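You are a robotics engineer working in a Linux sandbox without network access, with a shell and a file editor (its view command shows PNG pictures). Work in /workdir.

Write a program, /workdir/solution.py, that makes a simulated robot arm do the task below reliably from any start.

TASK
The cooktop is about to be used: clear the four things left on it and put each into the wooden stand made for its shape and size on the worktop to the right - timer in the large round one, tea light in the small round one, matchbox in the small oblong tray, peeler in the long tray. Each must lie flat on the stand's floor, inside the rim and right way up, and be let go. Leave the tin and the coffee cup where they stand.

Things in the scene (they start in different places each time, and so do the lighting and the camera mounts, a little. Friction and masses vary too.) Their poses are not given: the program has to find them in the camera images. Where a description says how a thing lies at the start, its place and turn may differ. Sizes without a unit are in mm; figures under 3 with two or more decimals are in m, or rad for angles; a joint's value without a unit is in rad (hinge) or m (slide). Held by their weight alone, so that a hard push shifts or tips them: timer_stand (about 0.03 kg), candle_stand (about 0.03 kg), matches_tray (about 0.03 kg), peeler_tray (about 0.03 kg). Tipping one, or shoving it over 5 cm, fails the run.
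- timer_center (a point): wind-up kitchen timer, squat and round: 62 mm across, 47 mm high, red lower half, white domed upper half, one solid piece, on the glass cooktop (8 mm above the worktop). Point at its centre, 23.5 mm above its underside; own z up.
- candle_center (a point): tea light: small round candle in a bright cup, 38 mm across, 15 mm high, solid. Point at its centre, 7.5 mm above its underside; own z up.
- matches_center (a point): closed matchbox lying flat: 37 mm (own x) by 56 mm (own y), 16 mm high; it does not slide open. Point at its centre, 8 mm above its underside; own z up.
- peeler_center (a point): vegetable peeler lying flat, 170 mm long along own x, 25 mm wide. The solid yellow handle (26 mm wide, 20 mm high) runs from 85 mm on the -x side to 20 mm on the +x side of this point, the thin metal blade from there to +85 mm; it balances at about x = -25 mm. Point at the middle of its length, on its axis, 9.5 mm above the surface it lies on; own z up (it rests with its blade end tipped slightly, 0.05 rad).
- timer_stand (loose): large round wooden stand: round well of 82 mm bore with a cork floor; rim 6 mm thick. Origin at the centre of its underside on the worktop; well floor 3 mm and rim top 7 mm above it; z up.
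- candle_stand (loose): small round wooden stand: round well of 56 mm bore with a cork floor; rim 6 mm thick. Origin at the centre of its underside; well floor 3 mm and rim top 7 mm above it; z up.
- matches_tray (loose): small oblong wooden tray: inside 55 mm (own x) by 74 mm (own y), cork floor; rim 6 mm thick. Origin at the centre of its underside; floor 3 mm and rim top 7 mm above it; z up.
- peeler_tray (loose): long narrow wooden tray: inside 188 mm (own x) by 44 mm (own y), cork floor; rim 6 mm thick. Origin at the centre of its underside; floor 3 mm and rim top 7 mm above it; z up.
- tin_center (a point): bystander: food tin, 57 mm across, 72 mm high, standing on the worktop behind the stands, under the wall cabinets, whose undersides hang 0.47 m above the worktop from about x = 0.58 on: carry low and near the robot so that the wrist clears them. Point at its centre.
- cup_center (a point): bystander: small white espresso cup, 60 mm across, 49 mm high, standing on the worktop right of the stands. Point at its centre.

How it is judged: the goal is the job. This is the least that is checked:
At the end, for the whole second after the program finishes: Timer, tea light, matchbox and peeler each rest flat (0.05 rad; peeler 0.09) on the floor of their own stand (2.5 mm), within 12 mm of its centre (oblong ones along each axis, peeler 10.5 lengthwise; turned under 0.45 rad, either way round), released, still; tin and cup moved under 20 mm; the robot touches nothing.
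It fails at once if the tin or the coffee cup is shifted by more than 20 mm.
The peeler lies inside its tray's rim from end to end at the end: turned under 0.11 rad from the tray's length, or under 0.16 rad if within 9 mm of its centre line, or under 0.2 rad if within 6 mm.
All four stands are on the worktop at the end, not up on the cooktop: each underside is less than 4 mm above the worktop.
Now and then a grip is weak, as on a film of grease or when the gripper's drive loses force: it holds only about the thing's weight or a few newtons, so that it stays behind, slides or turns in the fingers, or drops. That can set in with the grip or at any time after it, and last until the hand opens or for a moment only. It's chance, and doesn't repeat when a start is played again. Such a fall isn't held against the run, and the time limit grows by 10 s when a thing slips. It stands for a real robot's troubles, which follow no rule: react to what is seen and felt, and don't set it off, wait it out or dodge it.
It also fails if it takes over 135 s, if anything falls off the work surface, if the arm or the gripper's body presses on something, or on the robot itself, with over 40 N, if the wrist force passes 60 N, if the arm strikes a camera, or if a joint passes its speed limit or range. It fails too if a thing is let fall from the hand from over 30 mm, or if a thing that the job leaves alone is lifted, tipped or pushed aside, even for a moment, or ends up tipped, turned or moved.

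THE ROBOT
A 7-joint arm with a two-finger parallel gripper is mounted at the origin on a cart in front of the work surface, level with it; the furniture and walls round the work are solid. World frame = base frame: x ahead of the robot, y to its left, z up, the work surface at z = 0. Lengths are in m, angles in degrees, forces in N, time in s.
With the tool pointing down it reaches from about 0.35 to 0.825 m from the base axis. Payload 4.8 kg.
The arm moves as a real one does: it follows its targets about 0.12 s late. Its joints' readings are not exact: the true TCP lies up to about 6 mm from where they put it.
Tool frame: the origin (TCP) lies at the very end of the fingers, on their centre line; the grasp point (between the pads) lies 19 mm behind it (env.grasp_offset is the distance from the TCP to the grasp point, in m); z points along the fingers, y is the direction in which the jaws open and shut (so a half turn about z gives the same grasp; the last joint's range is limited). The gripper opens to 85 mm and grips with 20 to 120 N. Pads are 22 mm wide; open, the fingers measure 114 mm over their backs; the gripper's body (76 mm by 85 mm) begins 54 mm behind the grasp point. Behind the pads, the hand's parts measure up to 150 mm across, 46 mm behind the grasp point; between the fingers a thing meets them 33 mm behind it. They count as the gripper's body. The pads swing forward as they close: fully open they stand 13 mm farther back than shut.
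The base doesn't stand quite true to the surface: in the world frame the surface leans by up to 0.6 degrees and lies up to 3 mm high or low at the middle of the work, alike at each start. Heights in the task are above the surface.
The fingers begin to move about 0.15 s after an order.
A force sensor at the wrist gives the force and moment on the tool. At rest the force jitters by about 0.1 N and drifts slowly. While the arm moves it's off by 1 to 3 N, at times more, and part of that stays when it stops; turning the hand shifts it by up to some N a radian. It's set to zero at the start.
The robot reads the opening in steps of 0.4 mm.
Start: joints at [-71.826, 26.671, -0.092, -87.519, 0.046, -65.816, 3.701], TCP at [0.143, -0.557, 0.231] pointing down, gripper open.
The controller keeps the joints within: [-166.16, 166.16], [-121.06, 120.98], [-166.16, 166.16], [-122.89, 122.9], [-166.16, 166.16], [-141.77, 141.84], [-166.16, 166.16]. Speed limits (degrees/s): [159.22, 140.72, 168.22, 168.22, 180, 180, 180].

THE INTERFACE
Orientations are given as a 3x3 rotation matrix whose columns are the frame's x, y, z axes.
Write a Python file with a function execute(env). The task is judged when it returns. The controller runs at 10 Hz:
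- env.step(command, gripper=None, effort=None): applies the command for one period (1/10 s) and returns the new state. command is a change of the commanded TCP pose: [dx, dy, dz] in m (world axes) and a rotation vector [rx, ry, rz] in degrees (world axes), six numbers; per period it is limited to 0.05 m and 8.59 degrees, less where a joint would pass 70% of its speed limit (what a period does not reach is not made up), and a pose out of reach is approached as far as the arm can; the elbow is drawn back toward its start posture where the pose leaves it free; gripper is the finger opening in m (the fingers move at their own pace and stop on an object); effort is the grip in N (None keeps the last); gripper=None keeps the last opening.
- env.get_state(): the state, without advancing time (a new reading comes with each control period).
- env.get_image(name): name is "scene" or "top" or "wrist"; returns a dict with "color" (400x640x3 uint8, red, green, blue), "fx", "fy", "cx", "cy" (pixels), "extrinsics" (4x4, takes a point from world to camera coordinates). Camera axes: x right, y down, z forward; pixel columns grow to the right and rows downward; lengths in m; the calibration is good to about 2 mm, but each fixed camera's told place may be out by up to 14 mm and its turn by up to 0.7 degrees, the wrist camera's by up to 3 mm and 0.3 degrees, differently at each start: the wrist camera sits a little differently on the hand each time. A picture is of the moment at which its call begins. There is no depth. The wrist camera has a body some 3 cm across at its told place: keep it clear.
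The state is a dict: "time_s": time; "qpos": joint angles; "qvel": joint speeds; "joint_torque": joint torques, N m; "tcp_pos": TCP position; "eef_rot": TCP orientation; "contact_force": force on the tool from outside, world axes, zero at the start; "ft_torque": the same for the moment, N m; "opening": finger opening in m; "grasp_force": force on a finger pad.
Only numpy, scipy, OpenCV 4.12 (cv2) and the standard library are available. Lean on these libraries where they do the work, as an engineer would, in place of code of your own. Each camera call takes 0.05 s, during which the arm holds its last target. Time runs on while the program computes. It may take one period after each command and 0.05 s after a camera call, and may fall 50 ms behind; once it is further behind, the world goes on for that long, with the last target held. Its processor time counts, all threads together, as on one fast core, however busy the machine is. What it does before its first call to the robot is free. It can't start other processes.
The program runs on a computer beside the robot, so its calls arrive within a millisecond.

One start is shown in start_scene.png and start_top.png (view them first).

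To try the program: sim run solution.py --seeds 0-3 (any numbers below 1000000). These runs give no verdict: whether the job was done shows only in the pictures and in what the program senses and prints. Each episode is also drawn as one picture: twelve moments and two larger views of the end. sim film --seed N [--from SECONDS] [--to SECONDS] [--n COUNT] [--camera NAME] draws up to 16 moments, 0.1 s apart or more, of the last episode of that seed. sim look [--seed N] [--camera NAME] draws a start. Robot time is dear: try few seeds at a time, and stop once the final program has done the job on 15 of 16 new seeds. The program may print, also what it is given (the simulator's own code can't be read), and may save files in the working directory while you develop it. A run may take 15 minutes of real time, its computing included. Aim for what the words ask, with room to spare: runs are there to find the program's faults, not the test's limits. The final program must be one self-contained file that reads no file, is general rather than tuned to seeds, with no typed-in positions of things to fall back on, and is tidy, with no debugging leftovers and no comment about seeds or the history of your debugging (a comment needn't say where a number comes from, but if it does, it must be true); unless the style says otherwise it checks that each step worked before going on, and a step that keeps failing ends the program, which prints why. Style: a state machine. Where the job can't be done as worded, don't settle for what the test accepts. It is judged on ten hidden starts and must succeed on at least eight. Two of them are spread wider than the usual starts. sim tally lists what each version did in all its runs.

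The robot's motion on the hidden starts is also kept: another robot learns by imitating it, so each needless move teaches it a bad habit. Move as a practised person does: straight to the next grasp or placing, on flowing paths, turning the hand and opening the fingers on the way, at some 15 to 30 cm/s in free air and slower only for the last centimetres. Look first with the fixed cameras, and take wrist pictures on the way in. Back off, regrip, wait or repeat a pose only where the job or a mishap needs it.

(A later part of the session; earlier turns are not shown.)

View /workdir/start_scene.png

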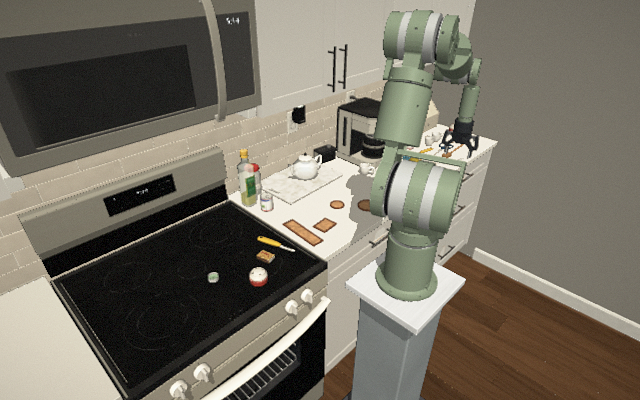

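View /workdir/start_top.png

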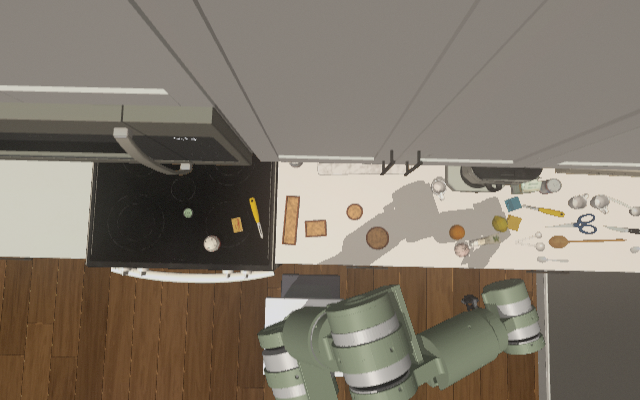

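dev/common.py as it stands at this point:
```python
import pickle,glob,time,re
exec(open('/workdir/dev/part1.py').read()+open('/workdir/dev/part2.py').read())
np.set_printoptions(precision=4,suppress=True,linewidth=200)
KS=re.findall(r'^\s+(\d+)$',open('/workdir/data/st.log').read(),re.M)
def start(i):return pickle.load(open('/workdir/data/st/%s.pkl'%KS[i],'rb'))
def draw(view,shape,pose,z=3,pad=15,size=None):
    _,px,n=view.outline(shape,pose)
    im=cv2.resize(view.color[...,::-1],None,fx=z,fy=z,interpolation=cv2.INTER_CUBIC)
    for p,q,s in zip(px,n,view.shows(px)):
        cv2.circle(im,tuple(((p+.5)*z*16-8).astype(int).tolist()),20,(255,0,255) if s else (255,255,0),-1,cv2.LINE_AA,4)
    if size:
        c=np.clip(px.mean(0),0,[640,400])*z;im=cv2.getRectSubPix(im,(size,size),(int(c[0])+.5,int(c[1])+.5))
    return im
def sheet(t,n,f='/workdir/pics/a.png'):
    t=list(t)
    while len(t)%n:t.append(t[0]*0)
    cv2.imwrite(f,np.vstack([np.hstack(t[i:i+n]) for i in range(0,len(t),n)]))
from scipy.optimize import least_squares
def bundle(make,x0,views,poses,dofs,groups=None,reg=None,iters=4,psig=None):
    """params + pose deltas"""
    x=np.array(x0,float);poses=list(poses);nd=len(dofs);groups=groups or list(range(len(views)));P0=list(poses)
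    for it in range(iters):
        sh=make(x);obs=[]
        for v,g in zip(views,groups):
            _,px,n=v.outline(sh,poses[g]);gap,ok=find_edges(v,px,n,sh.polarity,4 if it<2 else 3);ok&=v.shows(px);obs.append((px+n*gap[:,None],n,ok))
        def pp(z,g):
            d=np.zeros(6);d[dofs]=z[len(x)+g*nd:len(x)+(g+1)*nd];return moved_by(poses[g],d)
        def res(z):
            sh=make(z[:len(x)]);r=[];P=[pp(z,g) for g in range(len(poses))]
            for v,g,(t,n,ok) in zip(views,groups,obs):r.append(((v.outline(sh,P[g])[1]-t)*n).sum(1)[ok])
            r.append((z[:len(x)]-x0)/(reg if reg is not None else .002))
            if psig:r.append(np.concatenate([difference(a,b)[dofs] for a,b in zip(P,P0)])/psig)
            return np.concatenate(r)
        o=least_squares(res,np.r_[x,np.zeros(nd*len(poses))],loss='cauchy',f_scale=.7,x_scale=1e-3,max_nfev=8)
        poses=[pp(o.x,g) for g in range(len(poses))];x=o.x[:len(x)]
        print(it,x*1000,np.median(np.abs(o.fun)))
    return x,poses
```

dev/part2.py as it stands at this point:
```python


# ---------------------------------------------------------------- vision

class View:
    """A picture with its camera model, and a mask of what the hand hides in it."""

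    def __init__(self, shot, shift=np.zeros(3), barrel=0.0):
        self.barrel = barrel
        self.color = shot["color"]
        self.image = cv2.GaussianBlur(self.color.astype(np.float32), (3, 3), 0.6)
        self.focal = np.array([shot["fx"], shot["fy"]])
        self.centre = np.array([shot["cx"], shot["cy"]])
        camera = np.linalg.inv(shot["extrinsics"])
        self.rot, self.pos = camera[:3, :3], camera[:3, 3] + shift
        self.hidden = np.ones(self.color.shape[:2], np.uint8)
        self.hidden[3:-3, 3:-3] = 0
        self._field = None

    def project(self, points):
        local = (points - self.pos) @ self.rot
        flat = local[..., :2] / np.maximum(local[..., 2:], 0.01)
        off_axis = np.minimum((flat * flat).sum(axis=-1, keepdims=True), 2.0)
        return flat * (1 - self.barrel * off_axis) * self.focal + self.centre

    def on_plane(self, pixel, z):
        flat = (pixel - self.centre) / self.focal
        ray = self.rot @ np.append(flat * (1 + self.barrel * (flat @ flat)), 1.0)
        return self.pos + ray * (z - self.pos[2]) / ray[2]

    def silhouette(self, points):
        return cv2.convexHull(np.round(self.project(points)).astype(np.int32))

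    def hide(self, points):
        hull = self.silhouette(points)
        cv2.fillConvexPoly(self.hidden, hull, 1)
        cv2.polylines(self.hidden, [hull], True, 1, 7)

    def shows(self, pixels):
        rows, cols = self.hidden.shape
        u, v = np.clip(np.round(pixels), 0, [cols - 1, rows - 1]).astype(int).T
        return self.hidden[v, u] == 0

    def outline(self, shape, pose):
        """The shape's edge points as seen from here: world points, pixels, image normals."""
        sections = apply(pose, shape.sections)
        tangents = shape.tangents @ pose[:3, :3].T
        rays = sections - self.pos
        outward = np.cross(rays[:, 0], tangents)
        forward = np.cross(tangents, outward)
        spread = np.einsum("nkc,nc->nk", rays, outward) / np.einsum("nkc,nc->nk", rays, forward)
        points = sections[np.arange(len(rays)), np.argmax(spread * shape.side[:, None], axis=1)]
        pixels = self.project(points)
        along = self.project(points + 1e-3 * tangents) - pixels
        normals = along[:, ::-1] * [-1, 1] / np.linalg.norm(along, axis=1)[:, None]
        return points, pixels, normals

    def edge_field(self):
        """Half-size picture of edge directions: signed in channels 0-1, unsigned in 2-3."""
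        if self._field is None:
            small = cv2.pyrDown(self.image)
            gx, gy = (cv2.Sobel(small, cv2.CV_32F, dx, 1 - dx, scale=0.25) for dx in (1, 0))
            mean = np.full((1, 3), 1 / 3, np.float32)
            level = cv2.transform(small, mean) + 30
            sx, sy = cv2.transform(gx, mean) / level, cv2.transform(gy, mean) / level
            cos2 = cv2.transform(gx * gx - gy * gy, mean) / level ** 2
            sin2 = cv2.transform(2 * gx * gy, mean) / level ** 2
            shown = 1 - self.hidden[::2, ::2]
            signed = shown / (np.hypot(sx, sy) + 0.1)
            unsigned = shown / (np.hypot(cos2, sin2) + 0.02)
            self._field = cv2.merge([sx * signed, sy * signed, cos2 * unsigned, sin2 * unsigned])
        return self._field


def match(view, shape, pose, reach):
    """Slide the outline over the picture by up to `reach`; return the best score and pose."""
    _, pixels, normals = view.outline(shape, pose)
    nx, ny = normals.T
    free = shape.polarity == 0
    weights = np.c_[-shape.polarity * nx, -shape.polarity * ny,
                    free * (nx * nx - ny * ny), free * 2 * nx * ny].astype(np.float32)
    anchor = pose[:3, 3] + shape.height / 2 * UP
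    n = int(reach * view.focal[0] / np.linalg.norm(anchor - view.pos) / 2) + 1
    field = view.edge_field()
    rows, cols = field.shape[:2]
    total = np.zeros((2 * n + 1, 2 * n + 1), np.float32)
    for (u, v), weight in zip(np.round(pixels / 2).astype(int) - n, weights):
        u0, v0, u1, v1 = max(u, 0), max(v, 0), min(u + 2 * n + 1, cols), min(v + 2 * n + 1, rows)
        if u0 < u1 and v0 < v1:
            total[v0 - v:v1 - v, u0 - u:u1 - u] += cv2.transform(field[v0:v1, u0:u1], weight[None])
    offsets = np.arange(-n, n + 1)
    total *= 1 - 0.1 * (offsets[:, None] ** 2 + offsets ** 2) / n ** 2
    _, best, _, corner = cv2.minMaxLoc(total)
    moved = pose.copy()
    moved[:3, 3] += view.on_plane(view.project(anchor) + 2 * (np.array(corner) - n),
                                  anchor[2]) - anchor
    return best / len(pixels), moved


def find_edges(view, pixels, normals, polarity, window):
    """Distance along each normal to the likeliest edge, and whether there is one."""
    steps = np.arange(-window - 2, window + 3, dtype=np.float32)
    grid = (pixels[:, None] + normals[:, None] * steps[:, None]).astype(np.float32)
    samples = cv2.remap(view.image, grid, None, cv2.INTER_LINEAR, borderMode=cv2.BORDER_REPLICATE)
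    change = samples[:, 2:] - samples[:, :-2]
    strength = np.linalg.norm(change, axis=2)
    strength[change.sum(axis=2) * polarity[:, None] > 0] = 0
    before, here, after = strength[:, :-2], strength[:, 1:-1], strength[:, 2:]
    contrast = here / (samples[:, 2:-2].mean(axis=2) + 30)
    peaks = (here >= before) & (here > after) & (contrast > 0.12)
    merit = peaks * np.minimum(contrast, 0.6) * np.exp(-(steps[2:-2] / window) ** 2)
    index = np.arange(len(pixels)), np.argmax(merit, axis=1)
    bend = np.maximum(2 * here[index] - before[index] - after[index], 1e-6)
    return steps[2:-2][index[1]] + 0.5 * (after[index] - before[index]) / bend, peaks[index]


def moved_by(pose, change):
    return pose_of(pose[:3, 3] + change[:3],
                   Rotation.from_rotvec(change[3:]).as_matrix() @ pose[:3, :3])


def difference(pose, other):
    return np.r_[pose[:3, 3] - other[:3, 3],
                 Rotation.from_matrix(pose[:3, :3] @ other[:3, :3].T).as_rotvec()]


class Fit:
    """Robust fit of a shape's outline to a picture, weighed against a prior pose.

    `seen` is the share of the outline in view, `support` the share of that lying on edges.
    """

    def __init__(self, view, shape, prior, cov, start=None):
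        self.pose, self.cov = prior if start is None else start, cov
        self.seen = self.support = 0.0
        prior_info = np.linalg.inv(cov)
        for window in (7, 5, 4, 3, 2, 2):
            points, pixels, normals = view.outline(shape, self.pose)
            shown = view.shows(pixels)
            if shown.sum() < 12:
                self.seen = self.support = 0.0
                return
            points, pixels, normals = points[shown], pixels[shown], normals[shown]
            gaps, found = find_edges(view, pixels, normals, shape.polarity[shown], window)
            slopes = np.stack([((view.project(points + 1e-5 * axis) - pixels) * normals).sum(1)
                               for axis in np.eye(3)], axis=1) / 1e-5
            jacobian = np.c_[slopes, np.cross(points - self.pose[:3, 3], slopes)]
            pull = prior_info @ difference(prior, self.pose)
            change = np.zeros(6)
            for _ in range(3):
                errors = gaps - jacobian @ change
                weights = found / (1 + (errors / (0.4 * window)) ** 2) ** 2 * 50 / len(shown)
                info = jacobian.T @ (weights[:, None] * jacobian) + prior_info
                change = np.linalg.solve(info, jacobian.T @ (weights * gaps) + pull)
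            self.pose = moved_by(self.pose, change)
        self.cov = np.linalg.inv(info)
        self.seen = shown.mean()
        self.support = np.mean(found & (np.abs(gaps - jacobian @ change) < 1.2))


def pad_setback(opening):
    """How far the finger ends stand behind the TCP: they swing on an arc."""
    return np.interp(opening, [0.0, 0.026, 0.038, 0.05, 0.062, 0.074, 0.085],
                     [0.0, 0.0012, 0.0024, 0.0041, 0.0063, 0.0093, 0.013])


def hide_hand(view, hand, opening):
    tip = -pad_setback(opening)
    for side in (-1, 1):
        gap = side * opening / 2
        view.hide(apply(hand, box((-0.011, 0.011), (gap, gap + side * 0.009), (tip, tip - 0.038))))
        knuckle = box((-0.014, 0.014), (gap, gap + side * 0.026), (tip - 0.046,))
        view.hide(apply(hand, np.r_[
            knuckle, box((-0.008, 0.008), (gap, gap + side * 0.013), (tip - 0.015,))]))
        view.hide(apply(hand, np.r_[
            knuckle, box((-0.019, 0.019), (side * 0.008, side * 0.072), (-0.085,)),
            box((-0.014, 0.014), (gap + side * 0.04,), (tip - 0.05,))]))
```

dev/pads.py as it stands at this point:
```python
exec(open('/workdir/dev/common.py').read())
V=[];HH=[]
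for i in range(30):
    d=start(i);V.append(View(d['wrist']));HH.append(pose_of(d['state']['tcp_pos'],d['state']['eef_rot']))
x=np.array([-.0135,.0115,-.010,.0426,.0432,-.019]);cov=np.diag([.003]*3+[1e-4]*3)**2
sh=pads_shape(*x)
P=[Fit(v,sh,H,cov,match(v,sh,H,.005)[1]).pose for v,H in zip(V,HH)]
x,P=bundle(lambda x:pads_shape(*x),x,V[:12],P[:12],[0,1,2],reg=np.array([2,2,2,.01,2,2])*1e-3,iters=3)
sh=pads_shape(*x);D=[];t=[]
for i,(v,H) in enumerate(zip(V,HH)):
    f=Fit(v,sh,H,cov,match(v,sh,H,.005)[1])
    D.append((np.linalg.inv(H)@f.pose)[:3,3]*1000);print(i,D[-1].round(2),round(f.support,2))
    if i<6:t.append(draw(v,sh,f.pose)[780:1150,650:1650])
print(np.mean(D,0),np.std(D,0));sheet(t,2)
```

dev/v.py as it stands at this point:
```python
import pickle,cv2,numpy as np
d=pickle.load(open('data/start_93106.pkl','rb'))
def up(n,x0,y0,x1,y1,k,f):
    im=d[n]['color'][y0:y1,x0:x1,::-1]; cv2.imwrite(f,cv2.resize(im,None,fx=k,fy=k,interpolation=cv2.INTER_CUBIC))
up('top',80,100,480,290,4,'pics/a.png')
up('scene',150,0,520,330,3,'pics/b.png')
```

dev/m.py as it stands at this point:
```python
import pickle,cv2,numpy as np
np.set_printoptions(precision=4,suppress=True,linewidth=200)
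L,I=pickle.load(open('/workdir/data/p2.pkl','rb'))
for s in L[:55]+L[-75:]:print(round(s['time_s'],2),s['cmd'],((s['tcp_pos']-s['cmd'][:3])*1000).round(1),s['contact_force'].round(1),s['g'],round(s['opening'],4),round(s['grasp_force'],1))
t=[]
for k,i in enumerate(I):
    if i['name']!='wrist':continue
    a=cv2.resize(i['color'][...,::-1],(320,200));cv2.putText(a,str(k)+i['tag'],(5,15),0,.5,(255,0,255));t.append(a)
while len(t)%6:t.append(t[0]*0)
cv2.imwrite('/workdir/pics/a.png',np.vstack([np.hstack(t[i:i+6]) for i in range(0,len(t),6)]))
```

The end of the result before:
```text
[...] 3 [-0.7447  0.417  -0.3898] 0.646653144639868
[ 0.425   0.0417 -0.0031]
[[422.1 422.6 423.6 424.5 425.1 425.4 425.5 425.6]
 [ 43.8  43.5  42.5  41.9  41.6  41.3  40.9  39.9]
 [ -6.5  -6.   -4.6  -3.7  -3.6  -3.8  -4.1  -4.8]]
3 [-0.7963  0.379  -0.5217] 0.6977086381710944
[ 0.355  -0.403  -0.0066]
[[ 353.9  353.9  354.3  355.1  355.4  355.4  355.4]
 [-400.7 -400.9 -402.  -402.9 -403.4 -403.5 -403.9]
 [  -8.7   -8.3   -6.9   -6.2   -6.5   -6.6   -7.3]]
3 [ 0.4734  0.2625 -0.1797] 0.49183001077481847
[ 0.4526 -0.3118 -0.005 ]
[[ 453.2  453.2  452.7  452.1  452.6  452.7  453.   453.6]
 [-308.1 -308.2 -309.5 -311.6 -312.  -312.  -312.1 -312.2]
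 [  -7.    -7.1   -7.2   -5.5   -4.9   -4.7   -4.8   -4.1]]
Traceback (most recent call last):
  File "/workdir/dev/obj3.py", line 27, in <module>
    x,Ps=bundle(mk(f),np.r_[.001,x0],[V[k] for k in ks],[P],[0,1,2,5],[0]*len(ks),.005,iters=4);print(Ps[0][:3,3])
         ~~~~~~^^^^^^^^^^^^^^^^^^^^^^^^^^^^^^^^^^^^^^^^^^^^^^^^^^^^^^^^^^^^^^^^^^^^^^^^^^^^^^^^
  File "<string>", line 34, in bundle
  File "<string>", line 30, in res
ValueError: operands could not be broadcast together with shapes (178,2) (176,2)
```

```bash
cd /workdir; python3 - <<'E'
s=open('/workdir/dev/part2.py').read()
s=s.replace("def __init__(self, shot, shift=np.zeros(3), barrel=0.0):\n        self.barrel = barrel","def __init__(self, shot, shift=np.zeros(3)):")
s=s.replace("""        flat = local[..., :2] / np.maximum(local[..., 2:], 0.01)
        off_axis = np.minimum((flat * flat).sum(axis=-1, keepdims=True), 2.0)
        return flat * (1 - self.barrel * off_axis) * self.focal + self.centre
""","""        return local[..., :2] / np.maximum(local[..., 2:], 0.01) * self.focal + self.centre
""")
s=s.replace("""        flat = (pixel - self.centre) / self.focal
        ray = self.rot @ np.append(flat * (1 + self.barrel * (flat @ flat)), 1.0)
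""","""        ray = self.rot @ np.append((pixel - self.centre) / self.focal, 1.0)
""")
s+='''

class Plan:
    """The top picture redrawn as a map of the work surface, searched for coloured patches."""

    CELL = 0.003

    def __init__(self, view):
        self.xs, self.ys = np.arange(0.25, 0.70, self.CELL), np.arange(-0.60, 0.80, self.CELL)
        x, y = np.meshgrid(self.xs, self.ys, indexing="ij")
        pixels = view.project(np.dstack([x, y, np.full_like(x, 0.015)])).astype(np.float32)
        rgb = cv2.remap(view.color, pixels, None, cv2.INTER_LINEAR).astype(np.float32)
        grey = rgb.mean(axis=2)
        worktop = (grey > np.percentile(grey[y < 0], 60)) & (y < 0)
        red, green, blue = np.moveaxis(rgb / np.median(rgb[worktop], axis=0), 2, 0)
        dark = cv2.morphologyEx(np.uint8(green < 0.3), cv2.MORPH_OPEN, np.ones((9, 9), np.uint8))
        glass = max(cv2.findContours(dark, cv2.RETR_EXTERNAL, cv2.CHAIN_APPROX_SIMPLE)[0],
                    key=cv2.contourArea)
        self.cooktop = cv2.fillConvexPoly(np.zeros_like(dark), cv2.convexHull(glass), 1) > 0
        self.border = np.median(self.ys[np.argmax(self.cooktop, axis=1)][self.cooktop.any(axis=1)])
        self.worktop = y < self.border
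        warmth = (red - blue) / (red + blue + 0.1)
        self.warm = (warmth > 0.15) & (red > 0.2)
        self.cork = self.warm & (warmth < 0.55)
        self.pale = (blue > 0.4) & ~self.warm
        self.green = (green > 1.04 * red) & (green > 1.06 * blue) & (green > 0.3)
        self.free = np.ones_like(self.cooktop)

    def patch(self, size, yaw):
        """Distance from the edge of a disc (one size) or rectangle (two), negative inside."""
        n = int((np.linalg.norm(size) / 2 + 0.012) / self.CELL)
        x, y = np.mgrid[-n:n + 1, -n:n + 1] * self.CELL
        if len(size) == 1:
            return np.hypot(x, y) - size[0] / 2
        c, s = np.cos(yaw), np.sin(yaw)
        return np.maximum(np.abs(c * x + s * y) - size[0] / 2, np.abs(c * y - s * x) - size[1] / 2)

    def find(self, mask, size):
        """Claim the free patch of `mask` that best has this size: score, xy, yaw."""
        cols = np.flatnonzero(mask.any(axis=0))
        if not len(cols):
            return 0.0, None, None
        picture = np.float32(mask & self.free)[:, cols[0]:cols[-1] + 1]

        def best_at(yaw):
            distance = self.patch(size, yaw)
            inside, ring = distance < -0.001, (distance > 0.002) & (distance < 0.010)
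            kernel = np.float32(inside / inside.sum() - ring / ring.sum())
            scores = cv2.filter2D(picture, -1, kernel, borderType=cv2.BORDER_CONSTANT)
            _, score, _, (col, row) = cv2.minMaxLoc(scores)
            return score, yaw, row, col + cols[0]

        best = best_at(0.0)
        if len(size) == 2:
            best = max(map(best_at, np.radians(np.arange(0, 180, 12))))
            best = max(map(best_at, best[1] + np.radians([-5, -2.5, 0, 2.5, 5])))
        score, yaw, row, col = best
        claimed = np.argwhere(self.patch(size, yaw) < 0.003)
        claimed += [row, col] - (claimed.min(axis=0) + claimed.max(axis=0)) // 2
        self.free[tuple(np.clip(claimed, 0, np.array(mask.shape) - 1).T)] = False
        return score, np.array([self.xs[row], self.ys[col]]), yaw

    def share(self, mask, points):
        cells = np.round((points - [self.xs[0], self.ys[0]]) / self.CELL).astype(int)
        return (mask & self.free)[tuple(np.clip(cells, 0, np.array(mask.shape) - 1).T)].mean()
'''
open('/workdir/dev/part2.py','w').write(s)
E
cat > dev/top.py <<'E'
exec(open('/workdir/dev/common.py').read())
t=[];A={};t2=[]
for i in range(30):
    d=start(i);t0=time.time();v=View(d['top']);P=Plan(v);o=[]
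    im=v.color[...,::-1].copy();im=cv2.resize(im,None,fx=3,fy=3,interpolation=cv2.INTER_CUBIC);t0=time.time()
    for n,m,sz in [('pt',P.cork&P.worktop,(.2,.056)),('ts',P.cork&P.worktop,(.094,)),('mt',P.cork&P.worktop,(.067,.086)),('cs',P.cork&P.worktop,(.068,)),
        ('pe',P.warm&P.cooktop,(.102,.021)),('ma',P.warm&P.cooktop,(.037,.056)),('ti',P.pale&P.cooktop,(.06,)),('ca',P.green&P.cooktop,(.034,))]:
        sc,xy,yaw=P.find(m,sz);o.append('%s %.2f'%(n,sc));A.setdefault(n,[]).append(np.r_[xy,np.hypot(*xy),np.degrees(wrap(yaw,np.pi)),sc])
        u=(v.project(np.r_[xy,.015])*3+1).astype(int);cv2.putText(im,n,tuple(u.tolist()),0,.7,(255,0,255),2)
    dt=time.time()-t0
    print(i,o,round(P.border,3),round(dt,3))
    t.append(cv2.resize(im[440:840,450:1450],None,fx=.4,fy=.4,interpolation=cv2.INTER_AREA))
    t2.append(cv2.resize(d['scene']['color'][150:250,230:330,::-1],None,fx=2,fy=2))
for n,a in A.items():print(n,np.min(a,0),np.max(a,0))
sheet(t,5);sheet(t2,10,'pics/b.png')
E
python3 dev/top.py
```

View /workdir/pics/a.png

View /workdir/pics/b.png

```text
0 ['pt 0.96', 'ts 0.94', 'mt 0.94', 'cs 0.92', 'pe 0.86', 'ma 0.86', 'ti 0.97', 'ca 0.94'] 0.144 1.336
1 ['pt 0.95', 'ts 0.92', 'mt 0.93', 'cs 0.93', 'pe 0.86', 'ma 0.88', 'ti 0.98', 'ca 0.89'] 0.159 1.024
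2 ['pt 0.97', 'ts 0.95', 'mt 0.95', 'cs 0.94', 'pe 0.87', 'ma 0.83', 'ti 0.96', 'ca 0.90'] 0.144 1.049
3 ['pt 0.97', 'ts 0.94', 'mt 0.95', 'cs 0.93', 'pe 0.86', 'ma 0.85', 'ti 0.96', 'ca 0.92'] 0.129 1.225
4 ['pt 0.96', 'ts 0.94', 'mt 0.94', 'cs 0.95', 'pe 0.87', 'ma 0.84', 'ti 0.97', 'ca 0.96'] 0.153 1.015
5 ['pt 0.95', 'ts 0.95', 'mt 0.95', 'cs 0.95', 'pe 0.77', 'ma 0.79', 'ti 0.99', 'ca 0.99'] 0.144 1.075
6 ['pt 0.95', 'ts 0.91', 'mt 0.93', 'cs 0.89', 'pe 0.83', 'ma 0.82', 'ti 0.92', 'ca 0.93'] 0.15 1.053
7 ['pt 0.97', 'ts 0.95', 'mt 1.00', 'cs 0.95', 'pe 0.78', 'ma 0.86', 'ti 0.97', 'ca 0.93'] 0.141 1.101
8 ['pt 0.99', 'ts 0.97', 'mt 0.98', 'cs 0.96', 'pe 0.75', 'ma 0.81', 'ti 0.95', 'ca 0.73'] 0.141 1.284
9 ['pt 0.97', 'ts 0.94', 'mt 0.95', 'cs 0.95', 'pe 0.85', 'ma 0.81', 'ti 0.95', 'ca 0.94'] 0.153 1.081
10 ['pt 0.93', 'ts 0.90', 'mt 0.89', 'cs 0.88', 'pe 0.79', 'ma 0.90', 'ti 0.91', 'ca 0.92'] 0.162 1.048
11 ['pt 0.97', 'ts 0.93', 'mt 0.94', 'cs 0.94', 'pe 0.82', 'ma 0.85', 'ti 0.99', 'ca 0.90'] 0.138 0.984
12 ['pt 0.96', 'ts 0.93', 'mt 0.94', 'cs 0.94', 'pe 0.78', 'ma 0.83', 'ti 0.97', 'ca 0.94'] 0.159 1.005
13 ['pt 0.93', 'ts 0.92', 'mt 0.91', 'cs 0.92', 'pe 0.80', 'ma 0.84', 'ti 0.91', 'ca 0.95'] 0.165 1.031
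14 ['pt 0.96', 'ts 0.95', 'mt 0.98', 'cs 0.94', 'pe 0.81', 'ma 0.89', 'ti 0.98', 'ca 0.93'] 0.153 1.035
15 ['pt 0.94', 'ts 0.92', 'mt 0.92', 'cs 0.89', 'pe 0.80', 'ma 0.72', 'ti 0.94', 'ca 0.94'] 0.165 0.984
16 ['pt 0.98', 'ts 0.97', 'mt 0.96', 'cs 0.97', 'pe 0.86', 'ma 0.83', 'ti 0.96', 'ca 0.93'] 0.126 1.211
17 ['pt 0.95', 'ts 0.92', 'mt 0.91', 'cs 0.90', 'pe 0.78', 'ma 0.89', 'ti 0.96', 'ca 0.91'] 0.162 1.027
18 ['pt 0.93', 'ts 0.92', 'mt 0.92', 'cs 0.94', 'pe 0.79', 'ma 0.90', 'ti 0.96', 'ca 0.92'] 0.153 1.07
19 ['pt 0.93', 'ts 0.92', 'mt 0.91', 'cs 0.91', 'pe 0.84', 'ma 0.85', 'ti 0.91', 'ca 0.98'] 0.168 1.021
20 ['pt 0.96', 'ts 0.75', 'mt 0.77', 'cs 0.85', 'pe 0.83', 'ma 0.92', 'ti 0.98', 'ca 0.91'] 0.123 1.052
21 ['pt 0.93', 'ts 0.93', 'mt 0.92', 'cs 0.90', 'pe 0.96', 'ma 0.85', 'ti 0.95', 'ca 0.95'] 0.168 1.119
22 ['pt 0.98', 'ts 0.96', 'mt 0.96', 'cs 0.95', 'pe 0.78', 'ma 0.80', 'ti 0.96', 'ca 0.94'] 0.147 1.116
23 ['pt 0.96', 'ts 0.95', 'mt 0.95', 'cs 0.95', 'pe 0.86', 'ma 0.85', 'ti 0.93', 'ca 0.93'] 0.135 1.102
24 ['pt 0.96', 'ts 0.91', 'mt 0.91', 'cs 0.94', 'pe 0.78', 'ma 0.85', 'ti 0.97', 'ca 0.93'] 0.168 1.0
25 ['pt 0.91', 'ts 0.88', 'mt 0.91', 'cs 0.85', 'pe 0.88', 'ma 0.89', 'ti 0.99', 'ca 0.95'] 0.147 0.988
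26 ['pt 0.92', 'ts 0.90', 'mt 0.90', 'cs 0.89', 'pe 0.83', 'ma 0.90', 'ti 0.96', 'ca 0.90'] 0.159 1.401
27 ['pt 0.96', 'ts 0.95', 'mt 0.97', 'cs 0.94', 'pe 0.80', 'ma 0.85', 'ti 0.96', 'ca 0.91'] 0.132 1.839
28 ['pt 0.96', 'ts 0.94', 'mt 0.95', 'cs 0.94', 'pe 0.86', 'ma 0.83', 'ti 0.97', 'ca 0.93'] 0.162 1.003
29 ['pt 0.95', 'ts 0.93', 'mt 0.93', 'cs 0.92', 'pe 0.81', 'ma 0.88', 'ti 0.99', 'ca 0.94'] 0.138 0.996
pt [  0.388   -0.468    0.4063 -12.       0.9052] [ 0.511   0.054   0.6647 12.      0.9899]
ts [ 0.349  -0.444   0.4431  0.      0.7472] [0.55   0.063  0.6476 0.     0.968 ]
mt [  0.346   -0.429    0.4302 -38.5      0.7744] [ 0.559   0.048   0.6784 84.      0.9982]
cs [ 0.349  -0.468   0.4037  0.      0.8515] [0.574  0.063  0.6776 0.     0.9682]
pe [  0.319    0.159    0.4065 -81.5      0.7462] [ 0.619   0.513   0.7464 89.      0.9643]
ma [  0.304    0.198    0.4243 -69.5      0.719 ] [ 0.589   0.483   0.6923 86.5     0.9231]
ti [0.319  0.204  0.4593 0.     0.9082] [0.595  0.486  0.6966 0.     0.9949]
ca [0.34   0.18   0.4236 0.     0.7303] [0.613  0.489  0.701  0.     0.9919]
```

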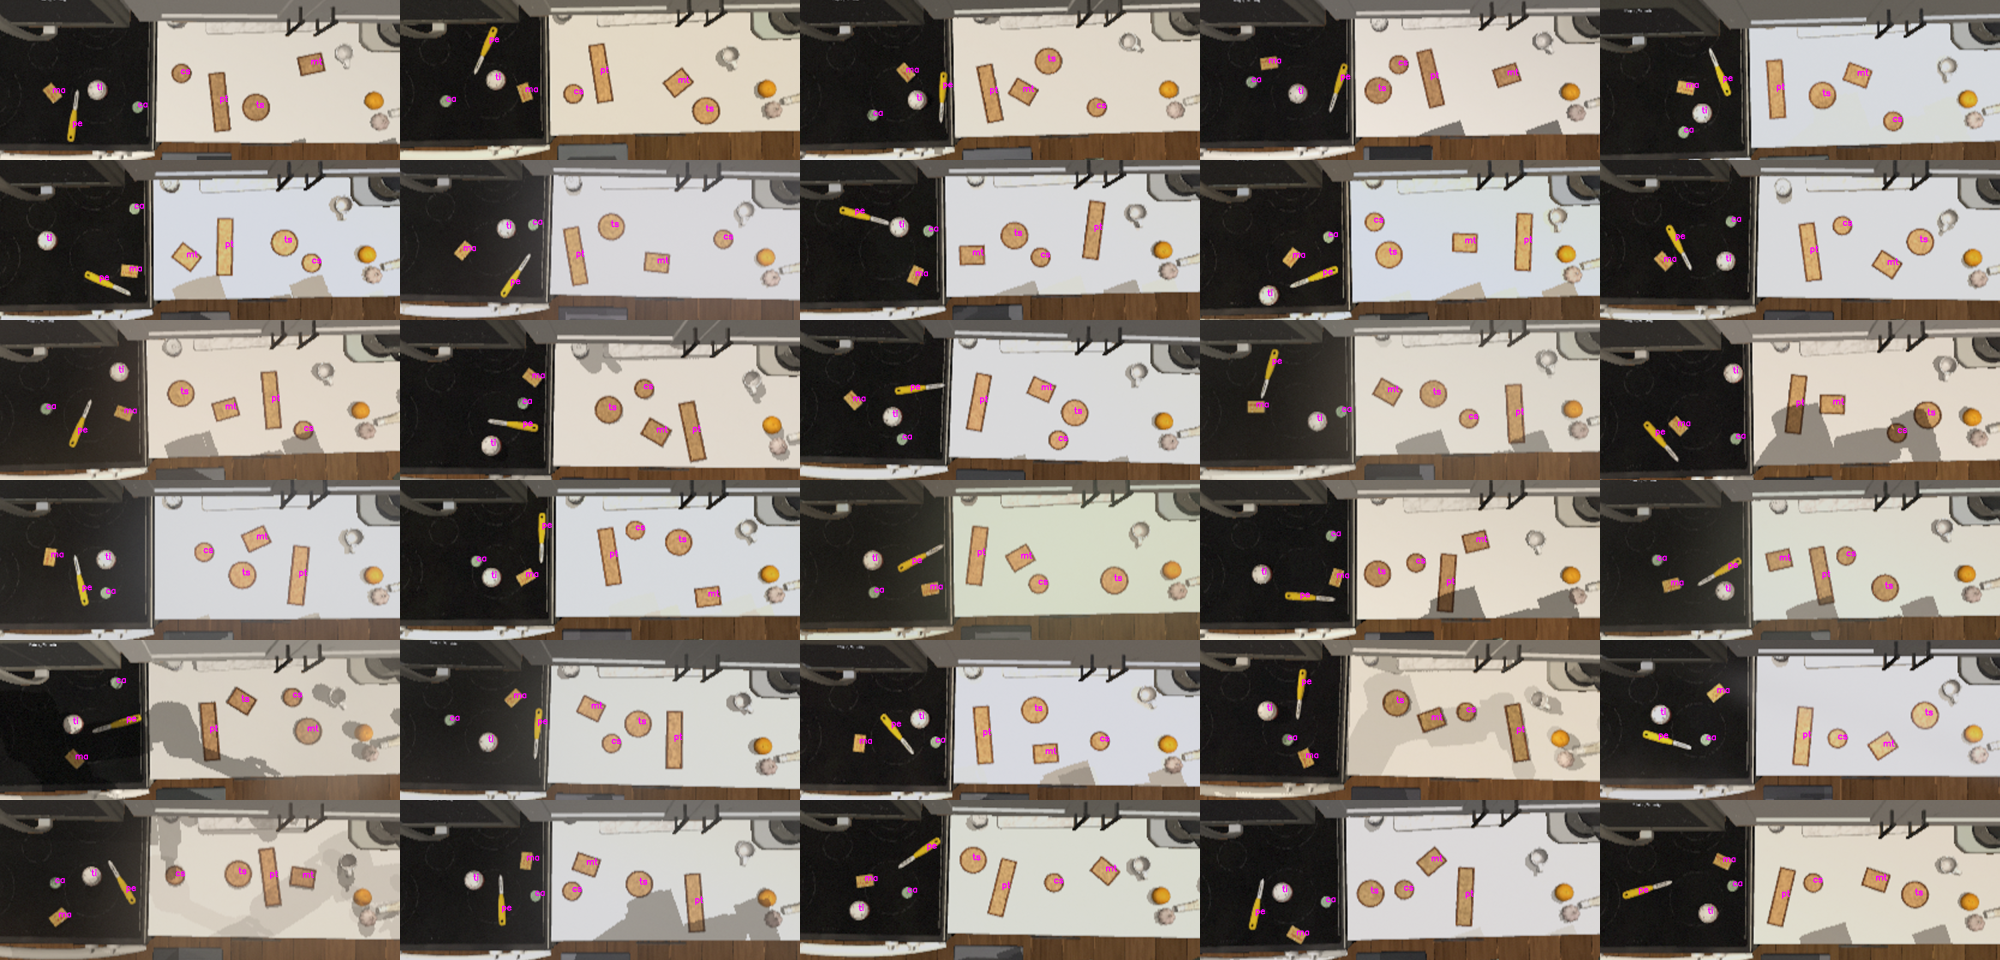

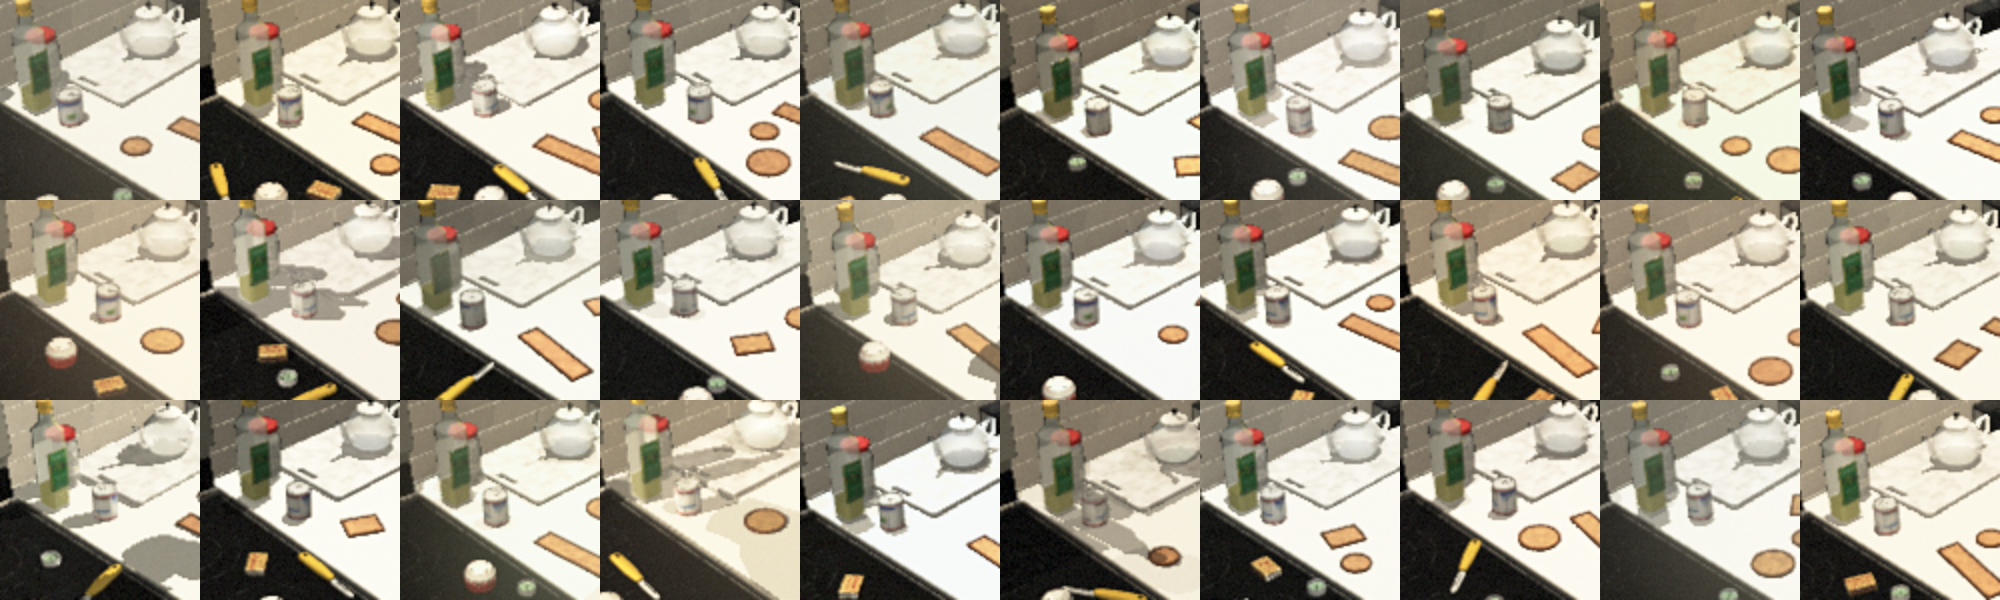

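```bash
cd /workdir; cat > dev/cab.py <<'E'
exec(open('/workdir/dev/common.py').read())
# average top and scene pictures over all starts, warped onto test planes
def warp(name,f):
    acc=0
    for i in range(30):
        v=View(start(i)[name]);acc=acc+cv2.remap(v.color,v.project(f).astype(np.float32),None,cv2.INTER_LINEAR).astype(float)
    return (acc/30).astype(np.uint8)[...,::-1]
xs=np.arange(.70,.48,-.001);ys=np.arange(.55,-.55,-.001);x,y=np.meshgrid(xs,ys,indexing='ij')
o=[]
for z in (.47,.5):
  for n in('top','scene'):
    im=np.clip(warp(n,np.dstack([x,y,x*0+z])).astype(float)*1.4,0,255).astype(np.uint8)
    for xx in (.56,.58,.60,.62):
        r=int((.7-xx)*1000);im[r,::12]=(0,0,255);im[r,1::12]=(0,0,255);cv2.putText(im,'%.2f'%xx,(0,r),0,.4,(0,255,255))
    for yy in np.arange(-.5,.5,.1):cv2.putText(im,'|%.1f'%yy,(int((.55-yy)*1000),215),0,.4,(0,255,255))
    o.append(im)
cv2.imwrite('pics/a.png',cv2.resize(np.vstack(o),None,fx=1.6,fy=1.6))
# wrist overlay
L,I=pickle.load(open('/workdir/data/p2.pkl','rb'));t=[]
for k,sh in((18,(0,0,0)),(32,(0,0,0)),(19,0),(33,0)):
    c=I[k];v=View(c);s=c['state'];h=heading(s['eef_rot'])+np.radians(s['qpos'][6]);R=turn(h);W=s['tcp_pos']+[0,0,.3656]
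    tim=np.array([.4772,.2959,.045]);obs={'top':(229.5,212.8),'scene':(265,246.5)}[c['name']];off=obs-v.project(tim)
    im=cv2.resize(c['color'][...,::-1],None,fx=5,fy=5,interpolation=cv2.INTER_CUBIC)
    for l in(-.025,.064,.15):
        for a in np.arange(0,6.28,.15):
            p=(v.project(W+R@[.05*np.cos(a),l,.05*np.sin(a)])+off)*5+2;cv2.circle(im,tuple(p.astype(int).tolist()),2,(0,0,255),-1)
    sl=np.radians(90+s['qpos'][5])
    for d in np.arange(0,.2,.01):
        p=(v.project(W+R@[-d,.064,.05/np.cos(sl)+d*np.tan(sl)])+off)*5+2;cv2.circle(im,tuple(p.astype(int).tolist()),2,(255,255,0),-1)
    u=(v.project(W+R@[-.04,.06,0])+off)*5;t.append(cv2.getRectSubPix(im,(600,600),tuple(u.tolist())))
sheet(t,2,'pics/b.png')
E
python3 dev/cab.py
```

View /workdir/pics/a.png

View /workdir/pics/b.png

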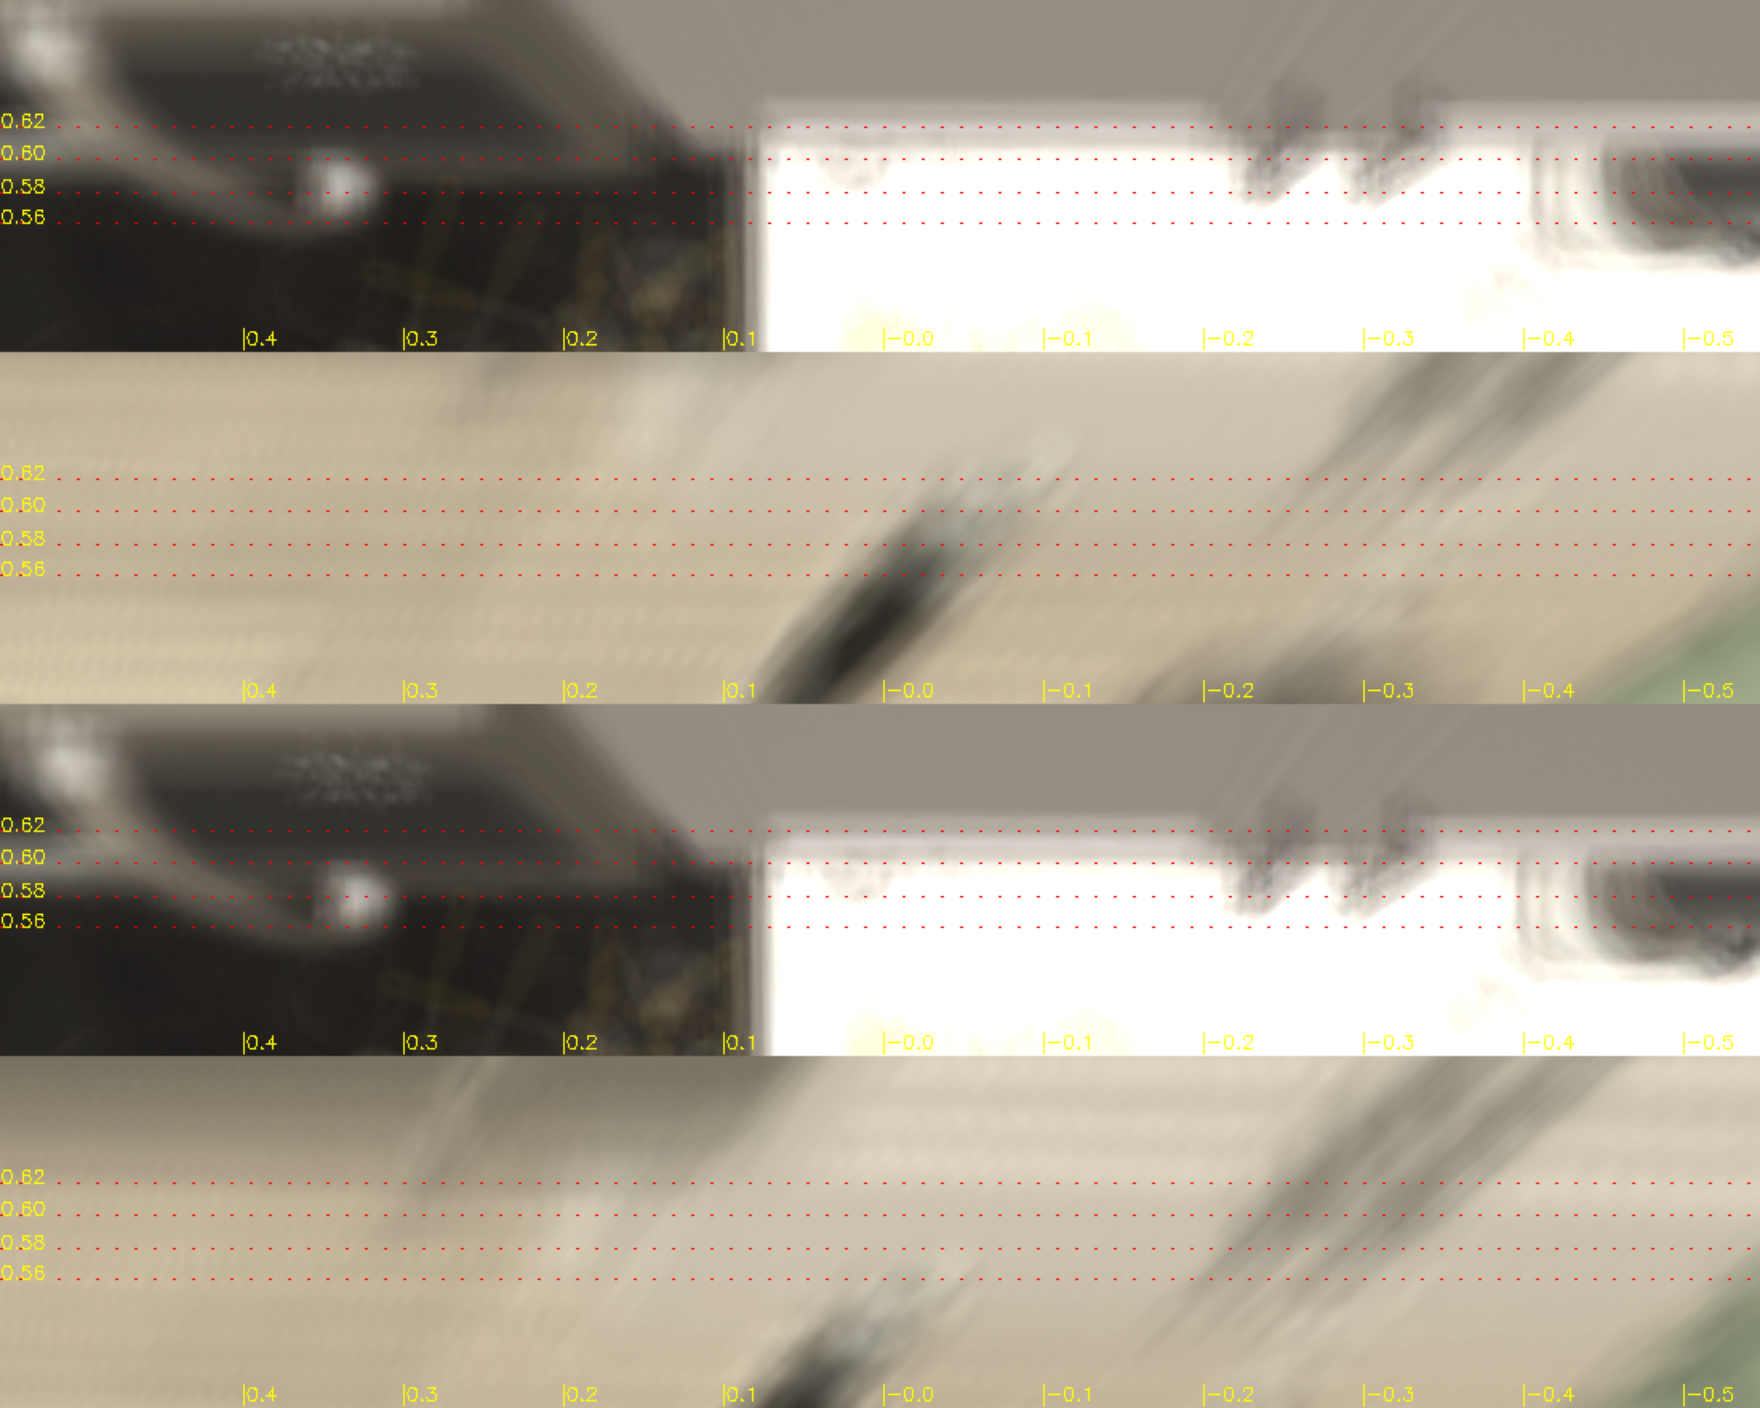

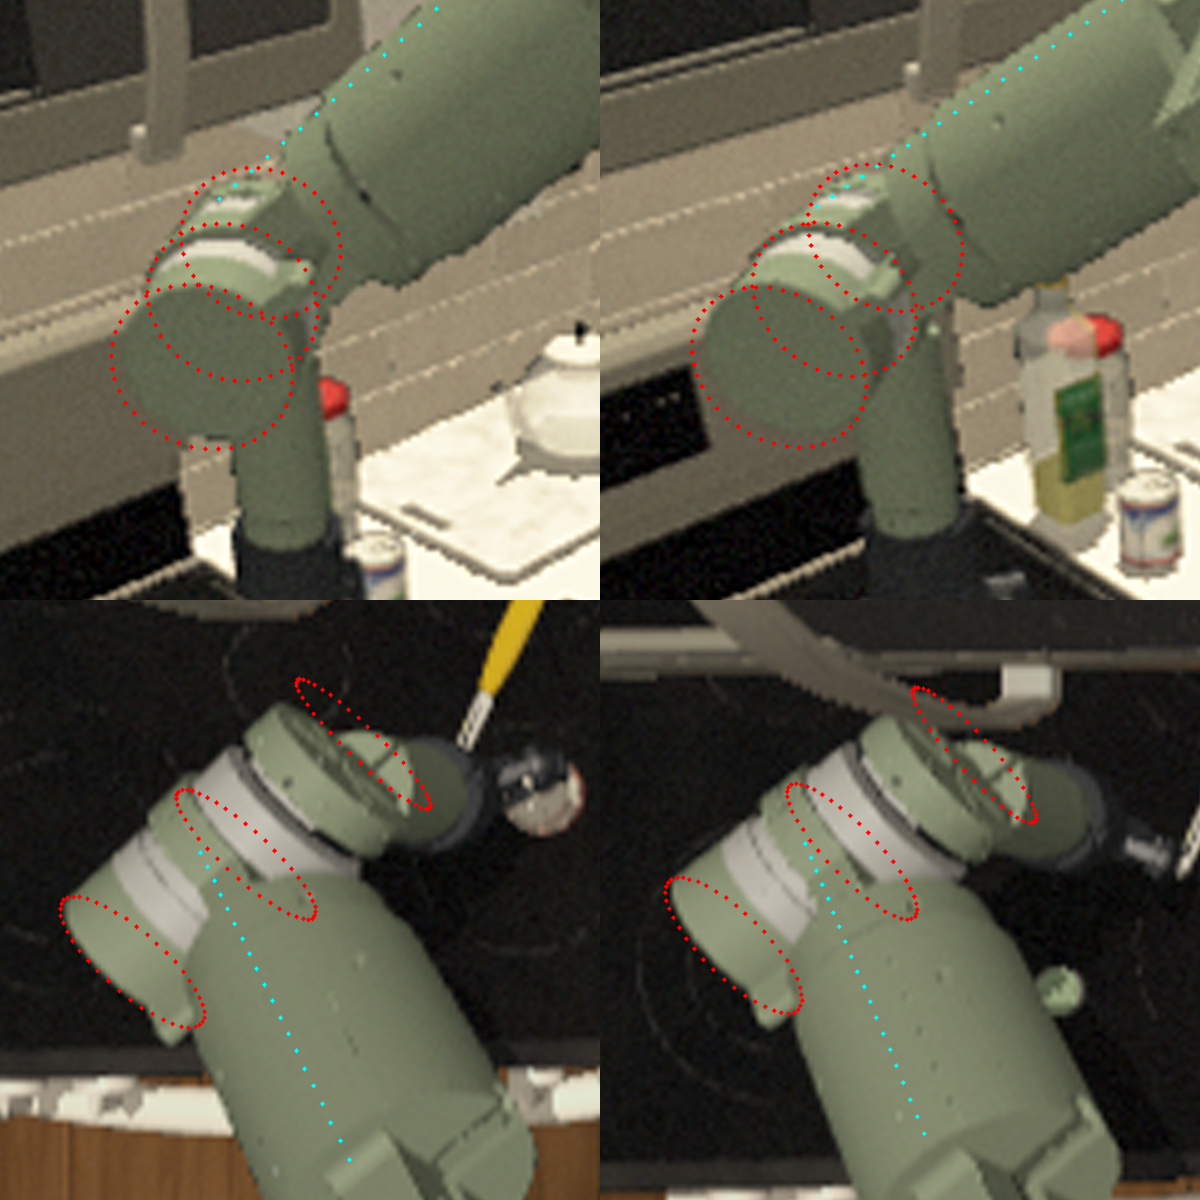

